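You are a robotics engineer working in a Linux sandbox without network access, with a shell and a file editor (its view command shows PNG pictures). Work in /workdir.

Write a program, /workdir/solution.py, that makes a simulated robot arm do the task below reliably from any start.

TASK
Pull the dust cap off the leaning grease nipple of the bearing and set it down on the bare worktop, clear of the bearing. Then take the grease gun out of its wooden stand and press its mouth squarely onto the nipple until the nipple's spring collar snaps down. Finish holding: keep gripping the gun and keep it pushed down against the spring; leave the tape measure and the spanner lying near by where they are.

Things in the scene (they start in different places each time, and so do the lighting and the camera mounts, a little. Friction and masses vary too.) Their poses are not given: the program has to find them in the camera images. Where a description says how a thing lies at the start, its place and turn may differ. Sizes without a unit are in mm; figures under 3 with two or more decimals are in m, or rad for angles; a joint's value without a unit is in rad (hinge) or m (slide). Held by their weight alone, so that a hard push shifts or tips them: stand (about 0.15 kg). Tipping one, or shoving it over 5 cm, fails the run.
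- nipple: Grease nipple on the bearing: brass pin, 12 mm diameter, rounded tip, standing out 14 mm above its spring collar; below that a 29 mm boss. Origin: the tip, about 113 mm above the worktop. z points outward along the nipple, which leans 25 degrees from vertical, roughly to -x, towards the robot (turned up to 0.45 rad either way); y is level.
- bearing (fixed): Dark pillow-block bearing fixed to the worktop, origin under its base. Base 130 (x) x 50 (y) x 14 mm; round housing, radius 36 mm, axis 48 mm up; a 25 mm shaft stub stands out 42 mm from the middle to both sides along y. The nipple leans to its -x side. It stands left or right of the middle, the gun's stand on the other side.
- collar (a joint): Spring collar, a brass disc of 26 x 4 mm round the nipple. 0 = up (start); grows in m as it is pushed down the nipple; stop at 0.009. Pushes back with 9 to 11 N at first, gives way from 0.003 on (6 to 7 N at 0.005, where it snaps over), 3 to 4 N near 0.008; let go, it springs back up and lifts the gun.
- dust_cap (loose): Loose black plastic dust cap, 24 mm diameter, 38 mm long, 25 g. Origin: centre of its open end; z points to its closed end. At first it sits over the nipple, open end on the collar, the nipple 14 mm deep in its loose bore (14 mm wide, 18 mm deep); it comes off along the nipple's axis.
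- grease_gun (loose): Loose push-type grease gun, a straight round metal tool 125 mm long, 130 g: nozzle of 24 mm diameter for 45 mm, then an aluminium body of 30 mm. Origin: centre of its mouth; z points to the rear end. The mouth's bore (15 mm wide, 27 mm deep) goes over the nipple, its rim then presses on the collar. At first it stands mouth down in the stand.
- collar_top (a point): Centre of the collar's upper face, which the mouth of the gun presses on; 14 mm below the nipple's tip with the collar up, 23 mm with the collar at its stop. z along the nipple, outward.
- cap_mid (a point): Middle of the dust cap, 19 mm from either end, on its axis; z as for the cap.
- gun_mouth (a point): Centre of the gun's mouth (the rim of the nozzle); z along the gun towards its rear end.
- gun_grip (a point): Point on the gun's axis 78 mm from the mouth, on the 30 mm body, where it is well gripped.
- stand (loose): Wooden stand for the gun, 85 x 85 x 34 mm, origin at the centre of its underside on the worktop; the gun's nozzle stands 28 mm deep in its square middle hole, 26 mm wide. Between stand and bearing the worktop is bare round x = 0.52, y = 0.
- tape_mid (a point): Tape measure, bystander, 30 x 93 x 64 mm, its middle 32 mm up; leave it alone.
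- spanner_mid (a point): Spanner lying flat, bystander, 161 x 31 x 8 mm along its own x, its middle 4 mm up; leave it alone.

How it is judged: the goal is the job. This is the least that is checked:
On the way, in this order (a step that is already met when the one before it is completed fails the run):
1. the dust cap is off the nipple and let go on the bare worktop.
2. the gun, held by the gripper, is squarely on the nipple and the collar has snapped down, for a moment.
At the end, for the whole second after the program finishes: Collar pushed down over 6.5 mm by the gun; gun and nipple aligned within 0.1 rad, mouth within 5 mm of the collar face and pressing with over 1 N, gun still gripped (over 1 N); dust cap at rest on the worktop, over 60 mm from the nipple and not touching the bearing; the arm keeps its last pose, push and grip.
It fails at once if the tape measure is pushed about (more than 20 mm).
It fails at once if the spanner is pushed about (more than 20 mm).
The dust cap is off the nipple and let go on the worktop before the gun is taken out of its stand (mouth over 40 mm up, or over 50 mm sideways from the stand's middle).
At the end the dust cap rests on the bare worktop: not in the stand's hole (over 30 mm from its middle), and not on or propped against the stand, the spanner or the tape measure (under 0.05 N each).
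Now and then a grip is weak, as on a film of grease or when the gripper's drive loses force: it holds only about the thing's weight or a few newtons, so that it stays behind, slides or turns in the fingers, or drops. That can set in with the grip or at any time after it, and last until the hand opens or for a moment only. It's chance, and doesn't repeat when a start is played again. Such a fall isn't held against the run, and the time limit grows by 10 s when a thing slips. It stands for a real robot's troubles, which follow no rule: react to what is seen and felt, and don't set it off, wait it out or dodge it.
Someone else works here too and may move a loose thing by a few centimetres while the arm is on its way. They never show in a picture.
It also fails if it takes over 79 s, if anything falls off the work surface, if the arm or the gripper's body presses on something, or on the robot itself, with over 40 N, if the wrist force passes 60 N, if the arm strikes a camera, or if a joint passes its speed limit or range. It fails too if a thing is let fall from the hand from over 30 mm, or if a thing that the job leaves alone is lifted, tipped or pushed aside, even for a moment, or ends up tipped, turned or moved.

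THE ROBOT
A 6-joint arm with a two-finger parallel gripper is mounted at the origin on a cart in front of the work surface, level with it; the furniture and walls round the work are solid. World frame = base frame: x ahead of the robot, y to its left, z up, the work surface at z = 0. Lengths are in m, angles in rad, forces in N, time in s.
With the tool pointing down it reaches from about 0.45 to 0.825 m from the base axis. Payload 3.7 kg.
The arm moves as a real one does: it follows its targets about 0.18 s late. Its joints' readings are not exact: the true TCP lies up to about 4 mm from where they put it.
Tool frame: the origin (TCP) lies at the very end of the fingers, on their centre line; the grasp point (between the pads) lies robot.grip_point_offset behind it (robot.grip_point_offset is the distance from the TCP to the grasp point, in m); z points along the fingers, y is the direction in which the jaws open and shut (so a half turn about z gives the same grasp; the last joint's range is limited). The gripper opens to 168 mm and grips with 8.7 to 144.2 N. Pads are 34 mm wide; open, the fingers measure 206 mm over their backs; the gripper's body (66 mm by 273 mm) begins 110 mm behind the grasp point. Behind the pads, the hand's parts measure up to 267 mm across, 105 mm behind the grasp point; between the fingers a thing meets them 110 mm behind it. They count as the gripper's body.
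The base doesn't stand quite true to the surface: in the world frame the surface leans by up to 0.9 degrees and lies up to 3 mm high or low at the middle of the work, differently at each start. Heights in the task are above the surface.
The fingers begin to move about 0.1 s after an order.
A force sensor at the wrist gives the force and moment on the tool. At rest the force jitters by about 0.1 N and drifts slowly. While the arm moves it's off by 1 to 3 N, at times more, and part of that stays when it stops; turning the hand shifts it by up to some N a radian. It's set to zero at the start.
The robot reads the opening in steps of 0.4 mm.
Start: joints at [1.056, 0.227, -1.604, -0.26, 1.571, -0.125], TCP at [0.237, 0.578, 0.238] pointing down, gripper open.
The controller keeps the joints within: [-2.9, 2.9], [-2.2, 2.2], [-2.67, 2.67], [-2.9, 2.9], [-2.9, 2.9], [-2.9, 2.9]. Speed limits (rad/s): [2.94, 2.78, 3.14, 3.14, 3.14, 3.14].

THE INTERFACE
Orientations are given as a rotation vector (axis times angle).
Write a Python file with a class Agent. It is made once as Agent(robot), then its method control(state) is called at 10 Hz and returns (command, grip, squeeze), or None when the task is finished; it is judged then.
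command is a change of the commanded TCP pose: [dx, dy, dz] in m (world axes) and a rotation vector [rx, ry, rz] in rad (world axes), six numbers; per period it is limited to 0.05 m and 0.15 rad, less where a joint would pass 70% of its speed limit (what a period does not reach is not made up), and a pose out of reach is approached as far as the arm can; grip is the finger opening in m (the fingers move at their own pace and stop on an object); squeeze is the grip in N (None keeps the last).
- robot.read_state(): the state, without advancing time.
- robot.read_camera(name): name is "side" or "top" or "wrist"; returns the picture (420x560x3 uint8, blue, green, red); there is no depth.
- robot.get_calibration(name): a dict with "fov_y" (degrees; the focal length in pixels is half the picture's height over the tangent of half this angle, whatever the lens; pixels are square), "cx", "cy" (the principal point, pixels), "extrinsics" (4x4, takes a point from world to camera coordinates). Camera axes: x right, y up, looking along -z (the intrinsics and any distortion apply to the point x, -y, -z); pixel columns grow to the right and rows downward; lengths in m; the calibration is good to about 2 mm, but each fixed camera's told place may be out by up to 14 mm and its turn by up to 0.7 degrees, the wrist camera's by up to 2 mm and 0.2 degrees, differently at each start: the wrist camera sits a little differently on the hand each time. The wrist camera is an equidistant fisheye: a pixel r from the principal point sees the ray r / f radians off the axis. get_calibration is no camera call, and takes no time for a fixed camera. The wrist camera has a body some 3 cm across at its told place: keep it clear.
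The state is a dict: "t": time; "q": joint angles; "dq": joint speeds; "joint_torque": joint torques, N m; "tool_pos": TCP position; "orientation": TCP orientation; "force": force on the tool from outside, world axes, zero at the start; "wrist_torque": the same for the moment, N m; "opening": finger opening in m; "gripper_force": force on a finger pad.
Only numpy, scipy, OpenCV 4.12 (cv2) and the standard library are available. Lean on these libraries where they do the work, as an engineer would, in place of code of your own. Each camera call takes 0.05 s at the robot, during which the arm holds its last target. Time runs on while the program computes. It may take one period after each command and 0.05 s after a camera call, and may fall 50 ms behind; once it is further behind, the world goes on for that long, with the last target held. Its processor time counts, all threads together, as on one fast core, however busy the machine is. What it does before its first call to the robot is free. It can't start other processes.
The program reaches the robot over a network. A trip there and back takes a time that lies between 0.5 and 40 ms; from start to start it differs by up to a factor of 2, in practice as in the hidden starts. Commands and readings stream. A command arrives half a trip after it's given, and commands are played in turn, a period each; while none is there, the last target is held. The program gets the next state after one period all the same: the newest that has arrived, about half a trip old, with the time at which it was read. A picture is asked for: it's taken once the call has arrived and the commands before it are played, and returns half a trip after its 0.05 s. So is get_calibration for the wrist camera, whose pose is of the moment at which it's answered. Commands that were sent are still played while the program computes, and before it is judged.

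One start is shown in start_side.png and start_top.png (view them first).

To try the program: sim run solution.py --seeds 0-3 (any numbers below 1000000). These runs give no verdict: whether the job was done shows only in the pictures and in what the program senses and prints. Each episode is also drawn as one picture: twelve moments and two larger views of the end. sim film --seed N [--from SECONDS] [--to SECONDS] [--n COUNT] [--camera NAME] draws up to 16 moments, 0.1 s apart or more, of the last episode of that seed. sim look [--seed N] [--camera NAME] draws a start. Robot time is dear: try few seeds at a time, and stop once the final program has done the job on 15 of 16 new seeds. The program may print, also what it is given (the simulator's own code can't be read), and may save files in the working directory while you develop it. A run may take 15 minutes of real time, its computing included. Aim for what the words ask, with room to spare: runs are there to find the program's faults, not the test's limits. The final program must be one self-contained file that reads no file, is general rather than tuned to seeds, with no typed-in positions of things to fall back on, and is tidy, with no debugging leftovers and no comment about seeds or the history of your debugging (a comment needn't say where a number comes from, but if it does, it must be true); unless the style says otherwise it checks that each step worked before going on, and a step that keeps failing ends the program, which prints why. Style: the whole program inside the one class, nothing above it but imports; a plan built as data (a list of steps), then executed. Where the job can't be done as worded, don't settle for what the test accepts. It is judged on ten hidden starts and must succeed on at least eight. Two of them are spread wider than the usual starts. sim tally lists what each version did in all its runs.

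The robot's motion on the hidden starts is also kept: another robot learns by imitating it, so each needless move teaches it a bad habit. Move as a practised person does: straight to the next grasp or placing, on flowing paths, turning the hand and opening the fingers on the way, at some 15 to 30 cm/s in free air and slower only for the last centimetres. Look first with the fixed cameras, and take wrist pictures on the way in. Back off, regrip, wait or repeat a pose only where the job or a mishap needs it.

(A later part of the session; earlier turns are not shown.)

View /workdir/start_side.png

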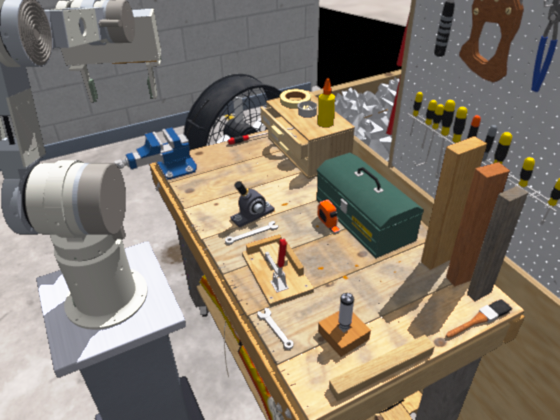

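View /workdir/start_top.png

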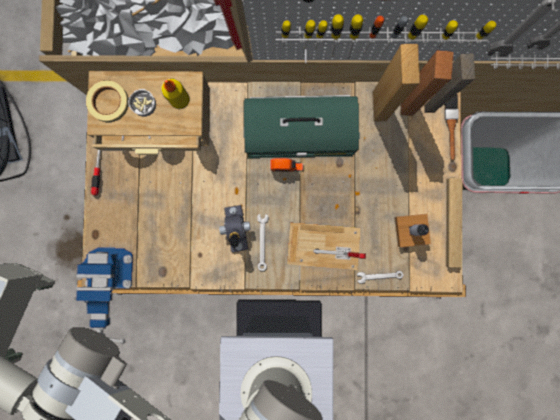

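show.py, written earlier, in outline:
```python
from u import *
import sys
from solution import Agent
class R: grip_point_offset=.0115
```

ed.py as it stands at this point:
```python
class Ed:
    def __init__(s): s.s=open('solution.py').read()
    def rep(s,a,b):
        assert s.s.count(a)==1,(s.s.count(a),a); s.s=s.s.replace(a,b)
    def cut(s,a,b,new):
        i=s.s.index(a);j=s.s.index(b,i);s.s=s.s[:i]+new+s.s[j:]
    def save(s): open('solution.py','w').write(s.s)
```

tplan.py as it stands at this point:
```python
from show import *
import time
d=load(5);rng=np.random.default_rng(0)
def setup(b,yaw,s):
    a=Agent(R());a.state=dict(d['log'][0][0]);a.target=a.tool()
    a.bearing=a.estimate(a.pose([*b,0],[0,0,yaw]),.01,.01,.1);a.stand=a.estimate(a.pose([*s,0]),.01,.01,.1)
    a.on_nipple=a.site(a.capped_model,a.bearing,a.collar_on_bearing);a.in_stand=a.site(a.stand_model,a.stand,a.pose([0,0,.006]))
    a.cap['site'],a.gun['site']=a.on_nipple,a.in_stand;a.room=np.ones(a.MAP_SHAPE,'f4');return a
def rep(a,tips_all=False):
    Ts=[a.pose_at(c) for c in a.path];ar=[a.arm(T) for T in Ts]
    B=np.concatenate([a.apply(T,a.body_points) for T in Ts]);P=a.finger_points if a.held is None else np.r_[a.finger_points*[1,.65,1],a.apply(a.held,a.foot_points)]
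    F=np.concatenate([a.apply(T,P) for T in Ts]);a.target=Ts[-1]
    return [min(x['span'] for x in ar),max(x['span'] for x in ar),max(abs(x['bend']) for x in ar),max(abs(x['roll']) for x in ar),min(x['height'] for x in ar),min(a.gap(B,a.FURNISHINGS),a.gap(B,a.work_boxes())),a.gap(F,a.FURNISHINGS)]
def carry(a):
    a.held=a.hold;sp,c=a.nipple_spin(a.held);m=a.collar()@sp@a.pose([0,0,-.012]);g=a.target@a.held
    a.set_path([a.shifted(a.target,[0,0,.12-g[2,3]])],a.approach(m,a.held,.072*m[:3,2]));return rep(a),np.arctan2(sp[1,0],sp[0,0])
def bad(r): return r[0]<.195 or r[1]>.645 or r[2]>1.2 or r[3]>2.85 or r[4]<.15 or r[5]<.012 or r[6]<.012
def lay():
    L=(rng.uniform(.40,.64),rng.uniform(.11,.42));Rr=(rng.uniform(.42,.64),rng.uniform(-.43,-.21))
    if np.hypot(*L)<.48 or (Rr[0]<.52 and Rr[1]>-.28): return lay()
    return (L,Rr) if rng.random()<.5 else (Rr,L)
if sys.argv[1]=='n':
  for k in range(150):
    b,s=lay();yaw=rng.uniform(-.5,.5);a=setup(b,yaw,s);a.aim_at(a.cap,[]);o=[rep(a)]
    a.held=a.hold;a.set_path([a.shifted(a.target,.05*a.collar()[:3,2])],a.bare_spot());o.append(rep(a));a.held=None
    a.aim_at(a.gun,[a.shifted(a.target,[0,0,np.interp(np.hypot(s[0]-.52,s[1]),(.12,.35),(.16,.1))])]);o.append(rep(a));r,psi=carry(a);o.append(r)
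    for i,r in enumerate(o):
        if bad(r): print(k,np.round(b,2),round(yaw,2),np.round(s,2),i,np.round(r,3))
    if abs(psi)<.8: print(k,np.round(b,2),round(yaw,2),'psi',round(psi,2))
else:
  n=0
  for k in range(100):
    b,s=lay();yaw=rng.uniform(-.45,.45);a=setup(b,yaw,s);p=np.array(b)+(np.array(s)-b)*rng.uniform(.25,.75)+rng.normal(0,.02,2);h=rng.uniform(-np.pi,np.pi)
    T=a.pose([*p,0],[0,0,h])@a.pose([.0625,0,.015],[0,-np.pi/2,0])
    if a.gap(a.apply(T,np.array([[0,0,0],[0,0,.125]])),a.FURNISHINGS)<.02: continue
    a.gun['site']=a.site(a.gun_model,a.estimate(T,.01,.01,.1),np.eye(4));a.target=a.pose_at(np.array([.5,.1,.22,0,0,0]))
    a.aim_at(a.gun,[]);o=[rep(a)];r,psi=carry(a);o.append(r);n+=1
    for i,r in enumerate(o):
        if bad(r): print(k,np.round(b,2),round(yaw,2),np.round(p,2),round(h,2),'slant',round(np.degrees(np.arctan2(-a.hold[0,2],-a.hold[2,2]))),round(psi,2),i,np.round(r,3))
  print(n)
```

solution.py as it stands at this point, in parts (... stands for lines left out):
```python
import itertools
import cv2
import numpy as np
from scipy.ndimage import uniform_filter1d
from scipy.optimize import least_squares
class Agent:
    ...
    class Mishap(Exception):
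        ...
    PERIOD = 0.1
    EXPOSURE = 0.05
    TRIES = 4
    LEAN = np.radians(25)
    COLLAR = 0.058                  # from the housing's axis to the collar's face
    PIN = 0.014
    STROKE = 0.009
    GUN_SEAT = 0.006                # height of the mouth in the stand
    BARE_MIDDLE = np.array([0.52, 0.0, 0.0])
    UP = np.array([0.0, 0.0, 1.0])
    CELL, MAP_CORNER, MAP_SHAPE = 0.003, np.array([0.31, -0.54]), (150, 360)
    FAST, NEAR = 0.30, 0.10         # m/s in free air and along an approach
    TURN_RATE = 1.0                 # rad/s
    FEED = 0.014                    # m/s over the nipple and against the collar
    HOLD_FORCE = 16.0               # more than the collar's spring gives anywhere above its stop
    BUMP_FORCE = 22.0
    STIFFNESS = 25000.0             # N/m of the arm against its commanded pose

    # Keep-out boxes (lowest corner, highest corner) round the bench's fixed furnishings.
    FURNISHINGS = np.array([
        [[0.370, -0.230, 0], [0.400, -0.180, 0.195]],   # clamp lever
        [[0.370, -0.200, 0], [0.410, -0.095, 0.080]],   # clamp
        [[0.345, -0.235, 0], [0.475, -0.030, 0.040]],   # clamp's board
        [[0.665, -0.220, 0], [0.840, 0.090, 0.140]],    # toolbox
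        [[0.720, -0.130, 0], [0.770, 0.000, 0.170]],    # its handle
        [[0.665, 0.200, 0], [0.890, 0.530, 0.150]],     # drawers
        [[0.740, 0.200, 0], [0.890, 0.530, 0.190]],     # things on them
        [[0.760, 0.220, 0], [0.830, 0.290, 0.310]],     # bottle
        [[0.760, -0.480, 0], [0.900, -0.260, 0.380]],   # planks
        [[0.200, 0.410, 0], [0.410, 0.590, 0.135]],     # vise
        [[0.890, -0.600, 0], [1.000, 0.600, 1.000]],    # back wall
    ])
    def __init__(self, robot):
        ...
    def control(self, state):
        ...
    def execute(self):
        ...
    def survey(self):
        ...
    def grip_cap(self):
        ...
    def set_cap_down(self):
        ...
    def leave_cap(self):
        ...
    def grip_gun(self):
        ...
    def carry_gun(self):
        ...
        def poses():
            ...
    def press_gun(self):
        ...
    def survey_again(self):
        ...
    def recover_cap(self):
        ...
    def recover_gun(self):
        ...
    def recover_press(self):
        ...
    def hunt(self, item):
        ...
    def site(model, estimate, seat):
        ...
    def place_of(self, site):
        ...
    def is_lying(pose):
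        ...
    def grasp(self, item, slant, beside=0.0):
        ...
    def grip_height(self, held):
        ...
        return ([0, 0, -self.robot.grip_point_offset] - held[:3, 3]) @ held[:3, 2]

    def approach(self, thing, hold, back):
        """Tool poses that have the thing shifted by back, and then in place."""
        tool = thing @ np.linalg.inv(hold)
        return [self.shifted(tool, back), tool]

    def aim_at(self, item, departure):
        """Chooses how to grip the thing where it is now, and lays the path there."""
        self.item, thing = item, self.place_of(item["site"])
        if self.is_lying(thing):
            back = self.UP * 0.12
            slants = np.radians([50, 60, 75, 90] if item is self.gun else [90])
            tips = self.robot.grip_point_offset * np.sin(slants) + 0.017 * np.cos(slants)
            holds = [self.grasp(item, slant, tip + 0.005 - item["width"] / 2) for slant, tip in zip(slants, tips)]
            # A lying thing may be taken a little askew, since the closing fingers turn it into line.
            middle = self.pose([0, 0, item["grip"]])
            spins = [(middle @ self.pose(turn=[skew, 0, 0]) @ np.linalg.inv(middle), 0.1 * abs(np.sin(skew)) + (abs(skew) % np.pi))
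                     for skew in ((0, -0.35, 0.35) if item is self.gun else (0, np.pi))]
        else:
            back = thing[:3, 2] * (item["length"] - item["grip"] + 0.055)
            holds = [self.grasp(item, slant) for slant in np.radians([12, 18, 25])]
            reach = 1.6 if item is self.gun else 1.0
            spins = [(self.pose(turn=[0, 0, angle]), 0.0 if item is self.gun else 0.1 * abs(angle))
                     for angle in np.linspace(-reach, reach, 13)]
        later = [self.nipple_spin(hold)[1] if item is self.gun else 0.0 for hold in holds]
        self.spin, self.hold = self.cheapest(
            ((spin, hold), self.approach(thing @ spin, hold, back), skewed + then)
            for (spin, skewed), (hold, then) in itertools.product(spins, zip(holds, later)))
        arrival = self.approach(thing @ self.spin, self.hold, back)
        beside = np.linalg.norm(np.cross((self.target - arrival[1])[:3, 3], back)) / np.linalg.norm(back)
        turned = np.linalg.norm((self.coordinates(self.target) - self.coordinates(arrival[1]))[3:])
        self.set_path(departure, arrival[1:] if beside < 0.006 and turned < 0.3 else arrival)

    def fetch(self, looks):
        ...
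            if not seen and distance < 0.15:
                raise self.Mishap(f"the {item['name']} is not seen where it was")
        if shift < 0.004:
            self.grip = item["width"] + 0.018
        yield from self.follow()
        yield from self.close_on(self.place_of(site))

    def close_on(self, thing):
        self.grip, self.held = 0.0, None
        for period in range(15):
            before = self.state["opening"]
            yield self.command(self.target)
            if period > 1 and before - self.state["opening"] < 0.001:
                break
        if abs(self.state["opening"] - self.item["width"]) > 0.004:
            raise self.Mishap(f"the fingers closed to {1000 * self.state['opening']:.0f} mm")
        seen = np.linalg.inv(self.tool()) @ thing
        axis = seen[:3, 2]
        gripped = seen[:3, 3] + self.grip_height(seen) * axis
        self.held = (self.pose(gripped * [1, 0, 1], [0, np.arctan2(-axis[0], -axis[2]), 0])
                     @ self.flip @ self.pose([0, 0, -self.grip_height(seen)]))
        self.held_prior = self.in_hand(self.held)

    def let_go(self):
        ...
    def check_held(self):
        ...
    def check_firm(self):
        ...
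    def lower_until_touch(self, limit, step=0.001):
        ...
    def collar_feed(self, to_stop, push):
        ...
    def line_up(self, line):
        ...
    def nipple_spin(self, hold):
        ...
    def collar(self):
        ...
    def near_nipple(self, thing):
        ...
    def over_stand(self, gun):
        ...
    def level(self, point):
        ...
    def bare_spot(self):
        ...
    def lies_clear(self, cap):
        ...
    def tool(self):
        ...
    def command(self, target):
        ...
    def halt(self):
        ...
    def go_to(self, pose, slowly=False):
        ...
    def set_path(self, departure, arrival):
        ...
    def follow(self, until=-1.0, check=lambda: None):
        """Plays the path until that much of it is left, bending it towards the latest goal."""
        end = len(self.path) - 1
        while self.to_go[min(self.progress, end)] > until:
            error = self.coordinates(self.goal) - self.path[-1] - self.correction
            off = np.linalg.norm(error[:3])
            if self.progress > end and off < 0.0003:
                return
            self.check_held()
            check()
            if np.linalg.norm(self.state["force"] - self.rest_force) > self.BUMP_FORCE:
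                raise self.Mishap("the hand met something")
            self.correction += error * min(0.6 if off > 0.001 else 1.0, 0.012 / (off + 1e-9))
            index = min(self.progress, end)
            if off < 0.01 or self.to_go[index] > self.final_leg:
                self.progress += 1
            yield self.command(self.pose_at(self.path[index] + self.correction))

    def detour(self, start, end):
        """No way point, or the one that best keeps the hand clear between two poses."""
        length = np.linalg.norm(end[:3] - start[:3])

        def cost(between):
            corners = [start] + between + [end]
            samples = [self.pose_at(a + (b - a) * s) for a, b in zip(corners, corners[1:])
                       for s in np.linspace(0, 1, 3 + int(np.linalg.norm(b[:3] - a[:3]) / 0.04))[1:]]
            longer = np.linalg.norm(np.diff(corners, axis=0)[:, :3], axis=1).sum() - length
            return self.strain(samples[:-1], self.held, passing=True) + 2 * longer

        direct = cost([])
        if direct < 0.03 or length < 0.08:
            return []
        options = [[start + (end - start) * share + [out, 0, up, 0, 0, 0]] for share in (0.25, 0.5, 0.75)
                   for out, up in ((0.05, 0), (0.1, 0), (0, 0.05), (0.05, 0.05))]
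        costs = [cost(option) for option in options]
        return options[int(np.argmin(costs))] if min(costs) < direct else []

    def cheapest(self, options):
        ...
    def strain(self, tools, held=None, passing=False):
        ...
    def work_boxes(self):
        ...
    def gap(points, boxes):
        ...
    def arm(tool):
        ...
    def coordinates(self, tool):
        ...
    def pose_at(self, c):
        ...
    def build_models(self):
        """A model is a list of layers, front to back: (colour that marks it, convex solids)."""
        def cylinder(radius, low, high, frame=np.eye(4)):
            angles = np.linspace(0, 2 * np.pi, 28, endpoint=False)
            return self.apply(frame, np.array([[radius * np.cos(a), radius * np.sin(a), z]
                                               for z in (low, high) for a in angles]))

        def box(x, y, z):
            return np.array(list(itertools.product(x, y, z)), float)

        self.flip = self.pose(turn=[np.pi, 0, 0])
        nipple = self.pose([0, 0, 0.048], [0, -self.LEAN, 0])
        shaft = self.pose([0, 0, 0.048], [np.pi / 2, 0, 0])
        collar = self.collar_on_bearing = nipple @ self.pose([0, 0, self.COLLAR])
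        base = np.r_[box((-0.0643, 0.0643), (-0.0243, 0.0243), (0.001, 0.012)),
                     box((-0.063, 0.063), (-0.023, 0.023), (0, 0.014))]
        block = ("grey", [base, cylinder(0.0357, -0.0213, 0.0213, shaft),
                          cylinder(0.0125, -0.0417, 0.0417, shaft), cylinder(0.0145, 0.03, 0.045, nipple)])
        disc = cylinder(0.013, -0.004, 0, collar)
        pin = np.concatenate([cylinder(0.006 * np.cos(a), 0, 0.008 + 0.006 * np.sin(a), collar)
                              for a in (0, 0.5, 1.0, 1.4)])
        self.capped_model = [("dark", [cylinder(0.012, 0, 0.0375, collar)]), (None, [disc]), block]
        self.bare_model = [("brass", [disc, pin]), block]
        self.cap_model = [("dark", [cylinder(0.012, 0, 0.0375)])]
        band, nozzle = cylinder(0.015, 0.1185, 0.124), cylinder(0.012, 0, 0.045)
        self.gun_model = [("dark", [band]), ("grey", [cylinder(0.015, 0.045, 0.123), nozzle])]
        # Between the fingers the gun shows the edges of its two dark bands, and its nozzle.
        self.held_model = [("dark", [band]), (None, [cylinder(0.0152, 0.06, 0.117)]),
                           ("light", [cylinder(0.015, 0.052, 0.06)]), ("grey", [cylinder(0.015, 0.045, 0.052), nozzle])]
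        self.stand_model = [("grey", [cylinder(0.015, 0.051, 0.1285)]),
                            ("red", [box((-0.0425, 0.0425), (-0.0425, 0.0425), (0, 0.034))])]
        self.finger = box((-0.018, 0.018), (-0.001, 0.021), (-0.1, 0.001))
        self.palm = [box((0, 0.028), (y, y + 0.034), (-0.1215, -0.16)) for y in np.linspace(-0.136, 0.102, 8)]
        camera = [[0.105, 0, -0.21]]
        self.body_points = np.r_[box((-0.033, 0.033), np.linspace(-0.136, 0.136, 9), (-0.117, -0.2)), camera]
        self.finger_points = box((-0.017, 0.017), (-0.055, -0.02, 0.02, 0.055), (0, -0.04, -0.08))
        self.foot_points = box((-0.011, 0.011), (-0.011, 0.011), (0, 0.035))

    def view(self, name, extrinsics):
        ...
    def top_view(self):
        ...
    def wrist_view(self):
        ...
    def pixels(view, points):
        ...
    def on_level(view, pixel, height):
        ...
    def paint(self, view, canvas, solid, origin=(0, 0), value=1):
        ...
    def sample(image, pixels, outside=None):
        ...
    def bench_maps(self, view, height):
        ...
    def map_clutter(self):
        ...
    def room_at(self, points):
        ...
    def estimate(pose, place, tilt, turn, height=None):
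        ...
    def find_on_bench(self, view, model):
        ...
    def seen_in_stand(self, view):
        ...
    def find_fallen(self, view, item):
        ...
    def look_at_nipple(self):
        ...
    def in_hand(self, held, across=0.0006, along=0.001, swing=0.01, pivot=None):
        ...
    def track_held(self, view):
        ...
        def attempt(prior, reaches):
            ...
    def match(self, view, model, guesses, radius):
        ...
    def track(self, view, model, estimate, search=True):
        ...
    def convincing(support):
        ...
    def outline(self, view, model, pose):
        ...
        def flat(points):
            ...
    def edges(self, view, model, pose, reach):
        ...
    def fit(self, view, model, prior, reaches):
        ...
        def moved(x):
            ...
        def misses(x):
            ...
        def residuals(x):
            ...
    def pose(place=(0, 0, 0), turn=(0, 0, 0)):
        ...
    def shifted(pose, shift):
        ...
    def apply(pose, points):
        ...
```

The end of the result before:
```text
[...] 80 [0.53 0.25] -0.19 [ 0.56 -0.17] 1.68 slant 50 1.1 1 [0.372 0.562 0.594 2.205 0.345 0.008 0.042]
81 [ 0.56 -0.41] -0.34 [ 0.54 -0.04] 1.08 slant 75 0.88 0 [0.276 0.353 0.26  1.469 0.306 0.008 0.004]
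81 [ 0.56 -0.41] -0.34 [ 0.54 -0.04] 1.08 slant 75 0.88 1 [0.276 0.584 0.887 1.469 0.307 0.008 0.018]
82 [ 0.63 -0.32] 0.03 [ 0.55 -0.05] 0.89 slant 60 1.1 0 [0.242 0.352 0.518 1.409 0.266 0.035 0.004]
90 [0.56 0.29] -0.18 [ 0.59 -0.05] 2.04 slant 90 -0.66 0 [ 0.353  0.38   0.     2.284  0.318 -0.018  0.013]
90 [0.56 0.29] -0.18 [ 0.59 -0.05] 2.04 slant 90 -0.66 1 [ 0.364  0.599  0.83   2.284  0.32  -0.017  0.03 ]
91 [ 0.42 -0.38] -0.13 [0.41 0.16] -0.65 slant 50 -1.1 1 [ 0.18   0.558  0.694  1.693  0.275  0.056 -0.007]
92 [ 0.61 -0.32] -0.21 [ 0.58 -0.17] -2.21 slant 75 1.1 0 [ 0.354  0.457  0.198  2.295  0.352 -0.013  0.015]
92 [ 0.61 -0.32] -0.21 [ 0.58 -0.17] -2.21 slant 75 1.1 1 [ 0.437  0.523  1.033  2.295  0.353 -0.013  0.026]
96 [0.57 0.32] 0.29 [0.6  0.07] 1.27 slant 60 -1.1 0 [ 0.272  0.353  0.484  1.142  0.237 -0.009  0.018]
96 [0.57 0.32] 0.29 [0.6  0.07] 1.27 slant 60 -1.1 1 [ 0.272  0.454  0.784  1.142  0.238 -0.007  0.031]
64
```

```bash
cd /workdir; cat > t4.py <<'E'
from show import *
from scipy.optimize import least_squares
obs=[];ims=[]
for k in range(6):
    d=load(k)
    for i,(v,t,o) in enumerate(d['views']):
        if not v['fisheye']:continue
        im=d['ims'][i].astype(int);m=((im[...,2]>1.9*im[...,1])&(im[...,2]>60)&(abs(im[...,1]-im[...,0])<14)).astype('uint8')
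        P=np.array([[.385,-.2,.11],[.385,-.215,.19]]);px=a.pixels(v,P)
        if not((px>[15,15])&(px<[545,285])).all():continue
        roi=np.zeros_like(m);cv2.line(roi,*[tuple(p.astype(int)) for p in px],1,80);ys,xs=np.nonzero(m&roi)
        if len(xs)>150: obs.append((v,np.c_[xs,ys]));print(k,i,len(xs),np.linalg.inv(v['from_world'])[:3,3])
def f(x):
    r=[]
    for v,q in obs:
        A,B=a.pixels(v,x.reshape(2,3));u=(B-A)/np.linalg.norm(B-A);n=np.array([-u[1],u[0]]);s=(q-A)@u;w=(q-A)@n;hw=(w.max()-w.min())/2*.8
        r+=[np.median(w[s<np.median(s)]),np.median(w[s>=np.median(s)]),s.max()-hw-np.linalg.norm(B-A),.3*(s.min()+hw)]
    return r
o=least_squares(f,[.385,-.2,.11,.385,-.215,.18],loss='soft_l1');print(o.x,o.fun.round(1))
E
python3 t4.py
```

```text
2 11 478 [ 0.4601 -0.1825  0.4983]
2 12 326 [ 0.3993 -0.2744  0.4606]
2 13 420 [ 0.3941 -0.2996  0.4206]
2 14 420 [ 0.3941 -0.2996  0.4206]
2 15 409 [ 0.392  -0.2986  0.4247]
2 16 339 [ 0.3811 -0.2955  0.449 ]
2 17 338 [ 0.3814 -0.2955  0.4488]
2 18 339 [ 0.3815 -0.2955  0.4485]
2 19 341 [ 0.3815 -0.2955  0.4485]
2 20 340 [ 0.3812 -0.2954  0.449 ]
2 21 339 [ 0.3816 -0.2954  0.4488]
2 22 340 [ 0.3817 -0.2954  0.4486]
2 23 342 [ 0.3817 -0.2954  0.4485]
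2 24 338 [ 0.3813 -0.2955  0.449 ]
[ 0.3871 -0.204   0.1286  0.3878 -0.2176  0.1996] [ 0.8 -0.9 -0.2 -2.3 -2.8 -0.5 -0.5  0.3 -1.4  0.  -0.8  1.  -1.2 -0.5 -1.   1.1 -1.5 -0.4 -0.9  1.   0.7 -0.3  0.3  0.1  0.6 -0.1  0.5  0.2  0.5 -0.   0.5
  0.   0.6 -0.1  0.5  0.1  0.6 -0.2  0.6  0.1  0.4 -0.1  0.5  0.   0.4 -0.1  0.4  0.1  0.5 -0.1  0.4  0.1  0.6 -0.3  0.3  0.1]
```

```bash
cd /workdir; python3 - <<'E'
from ed import *
e=Ed()
e.rep("[[0.370, -0.230, 0], [0.400, -0.180, 0.195]]","[[0.378, -0.227, 0], [0.398, -0.185, 0.200]]")
e.rep("""        [[0.665, -0.220, 0], [0.840, 0.090, 0.140]],    # toolbox
""","""        [[0.665, -0.220, 0], [0.840, 0.090, 0.120]],    # toolbox
        [[0.695, -0.220, 0], [0.810, 0.090, 0.145]],    # its lid
""")
e.cut("    def aim_at(","    def close_on(",'''    def grasp_poses(self, spin, hold):
        """Tool poses above and on the thing being fetched, where it is now believed to be."""
        thing = self.place_of(self.item["site"])
        clear = self.item["length"] - self.item["grip"] + 0.055
        return self.approach(thing @ spin, hold, self.UP * 0.12 if self.is_lying(thing) else clear * thing[:3, 2])

    def choose_grasp(self):
        """The hand's turn about the thing and the thing's pose in the hand; the gun's must suit the nipple too."""
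        item, is_gun = self.item, self.item is self.gun
        if self.is_lying(self.place_of(item["site"])):
            slants = np.radians([50, 60, 75, 90] if is_gun else [90])
            tips = self.robot.grip_point_offset * np.sin(slants) + 0.017 * np.cos(slants)
            holds = [self.grasp(item, slant, tip + 0.005 - item["width"] / 2) for slant, tip in zip(slants, tips)]
            # A lying thing may be taken a little askew, since the closing fingers turn it into line.
            middle = self.pose([0, 0, item["grip"]])
            skews = ((0, 0.0), (-0.35, 0.4), (0.35, 0.4)) if is_gun else ((0, 0.0), (np.pi, 0.0))
            spins = [(middle @ self.pose(turn=[skew, 0, 0]) @ np.linalg.inv(middle), cost) for skew, cost in skews]
        else:
            holds = [self.grasp(item, slant) for slant in np.radians([6, 12, 18, 25] if is_gun else [12, 18, 25])]
            spins = [(self.pose(turn=[0, 0, angle]), 0.0 if is_gun else 0.1 * abs(angle))
                     for angle in np.linspace(-1.6, 1.6, 13)]
        later = [self.nipple_spin(hold)[1] if is_gun else 0.0 for hold in holds]
        return self.cheapest(((spin, hold), self.grasp_poses(spin, hold), cost + then)
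                             for (spin, cost), (hold, then) in itertools.product(spins, zip(holds, later)))

    def aim_at(self, item, departure):
        """Lays the path to the thing; straight down on it if the hand is above it already."""
        self.item = item
        self.spin, self.hold = self.choose_grasp()
        above, on = self.grasp_poses(self.spin, self.hold)
        back = (above - on)[:3, 3]
        beside = np.linalg.norm(np.cross((self.target - on)[:3, 3], back)) / np.linalg.norm(back)
        turned = np.linalg.norm((self.coordinates(self.target) - self.coordinates(on))[3:])
        self.set_path(departure, [on] if beside < 0.006 and turned < 0.3 else [above, on])

    def fetch(self, looks):
        """Follows the path in, correcting it from wrist pictures at the given distances, and grips."""
        item, site = self.item, self.item["site"]
        self.grip = item["width"] + 0.03 if self.is_lying(self.place_of(site)) else item["opening"]
        self.squeeze = item["squeeze"]
        for distance in [look for look in looks[:-1] if look < self.to_go[self.progress] - 0.02] + [looks[-1]]:
            yield from self.follow(distance)
            if not self.track(self.wrist_view(), site["model"], site["estimate"]) and distance < 0.15:
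                raise self.Mishap(f"the {item['name']} is not seen where it was")
            poses = self.grasp_poses(self.spin, self.hold)
            shift = np.linalg.norm((poses[-1] - self.goal)[:3, 3])
            if distance > 0.1 and shift > 0.008 and self.strain(poses) > 0.3:
                self.spin, self.hold = self.choose_grasp()
            self.goal = self.grasp_poses(self.spin, self.hold)[-1]
        if shift < 0.004:
            self.grip = item["width"] + 0.018
        yield from self.follow()
        yield from self.close_on(self.place_of(site))

''')
e.rep("off = np.linalg.norm(error[:3])","off = np.linalg.norm(error * [1, 1, 1, 0.2, 0.2, 0.2])")
e.rep("for share in (0.25, 0.5, 0.75)\n                   for out, up in ((0.05, 0), (0.1, 0), (0, 0.05), (0.05, 0.05))]","for share in (0.2, 0.5, 0.8)\n                   for out, up in ((0.04, 0), (0.09, 0), (0, 0.03), (0, 0.06), (0.04, 0.04))]")
e.rep("/ 0.04))[1:]]","/ 0.03))[1:]]")
e.rep("if direct < 0.03 or length < 0.08:","if direct < 0.1 or length < 0.08:")
e.rep("(-0.055, -0.02, 0.02, 0.055)","(-0.052, -0.018, 0.018, 0.052)")
e.save()
s=open('tplan.py').read()
s=s.replace("L=(rng.uniform(.40,.64),rng.uniform(.11,.42));Rr=(rng.uniform(.42,.64),rng.uniform(-.43,-.21))","x=rng.uniform(.43,.60);L=(x+rng.uniform(-.03,.03),rng.uniform(.11,.42));Rr=(x+rng.uniform(-.03,.03),rng.uniform(-.43,-.21))")
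open('tplan.py','w').write(s)
E
time python3 tplan.py n
```

```text
11 [ 0.53 -0.27] -0.39 psi -0.66
31 [ 0.55 -0.22] -0.02 psi -0.66
41 [ 0.54 -0.26] -0.28 psi -0.66
44 [0.47 0.36] -0.43 psi -0.44
56 [ 0.52 -0.24] -0.13 psi -0.66
72 [ 0.46 -0.35] 0.16 [0.45 0.4 ] 0 [0.258 0.457 0.049 0.888 0.439 0.04  0.006]
98 [ 0.42 -0.35] -0.15 [0.46 0.18] 0 [0.249 0.457 0.033 0.733 0.432 0.036 0.01 ]
98 [ 0.42 -0.35] -0.15 [0.46 0.18] 3 [0.291 0.418 0.39  0.248 0.442 0.093 0.008]
101 [ 0.47 -0.33] -0.48 [0.49 0.31] 0 [0.25  0.457 0.113 0.152 0.43  0.063 0.011]
127 [ 0.48 -0.32] 0.02 [0.49 0.15] 0 [0.266 0.457 0.006 0.795 0.427 0.033 0.009]
144 [ 0.47 -0.31] -0.42 [0.5  0.12] 0 [0.249 0.457 0.141 0.147 0.431 0.059 0.009]
145 [ 0.54 -0.23] -0.29 psi 0.66

real	0m25.946s
user	0m26.098s
sys	0m0.379s
```

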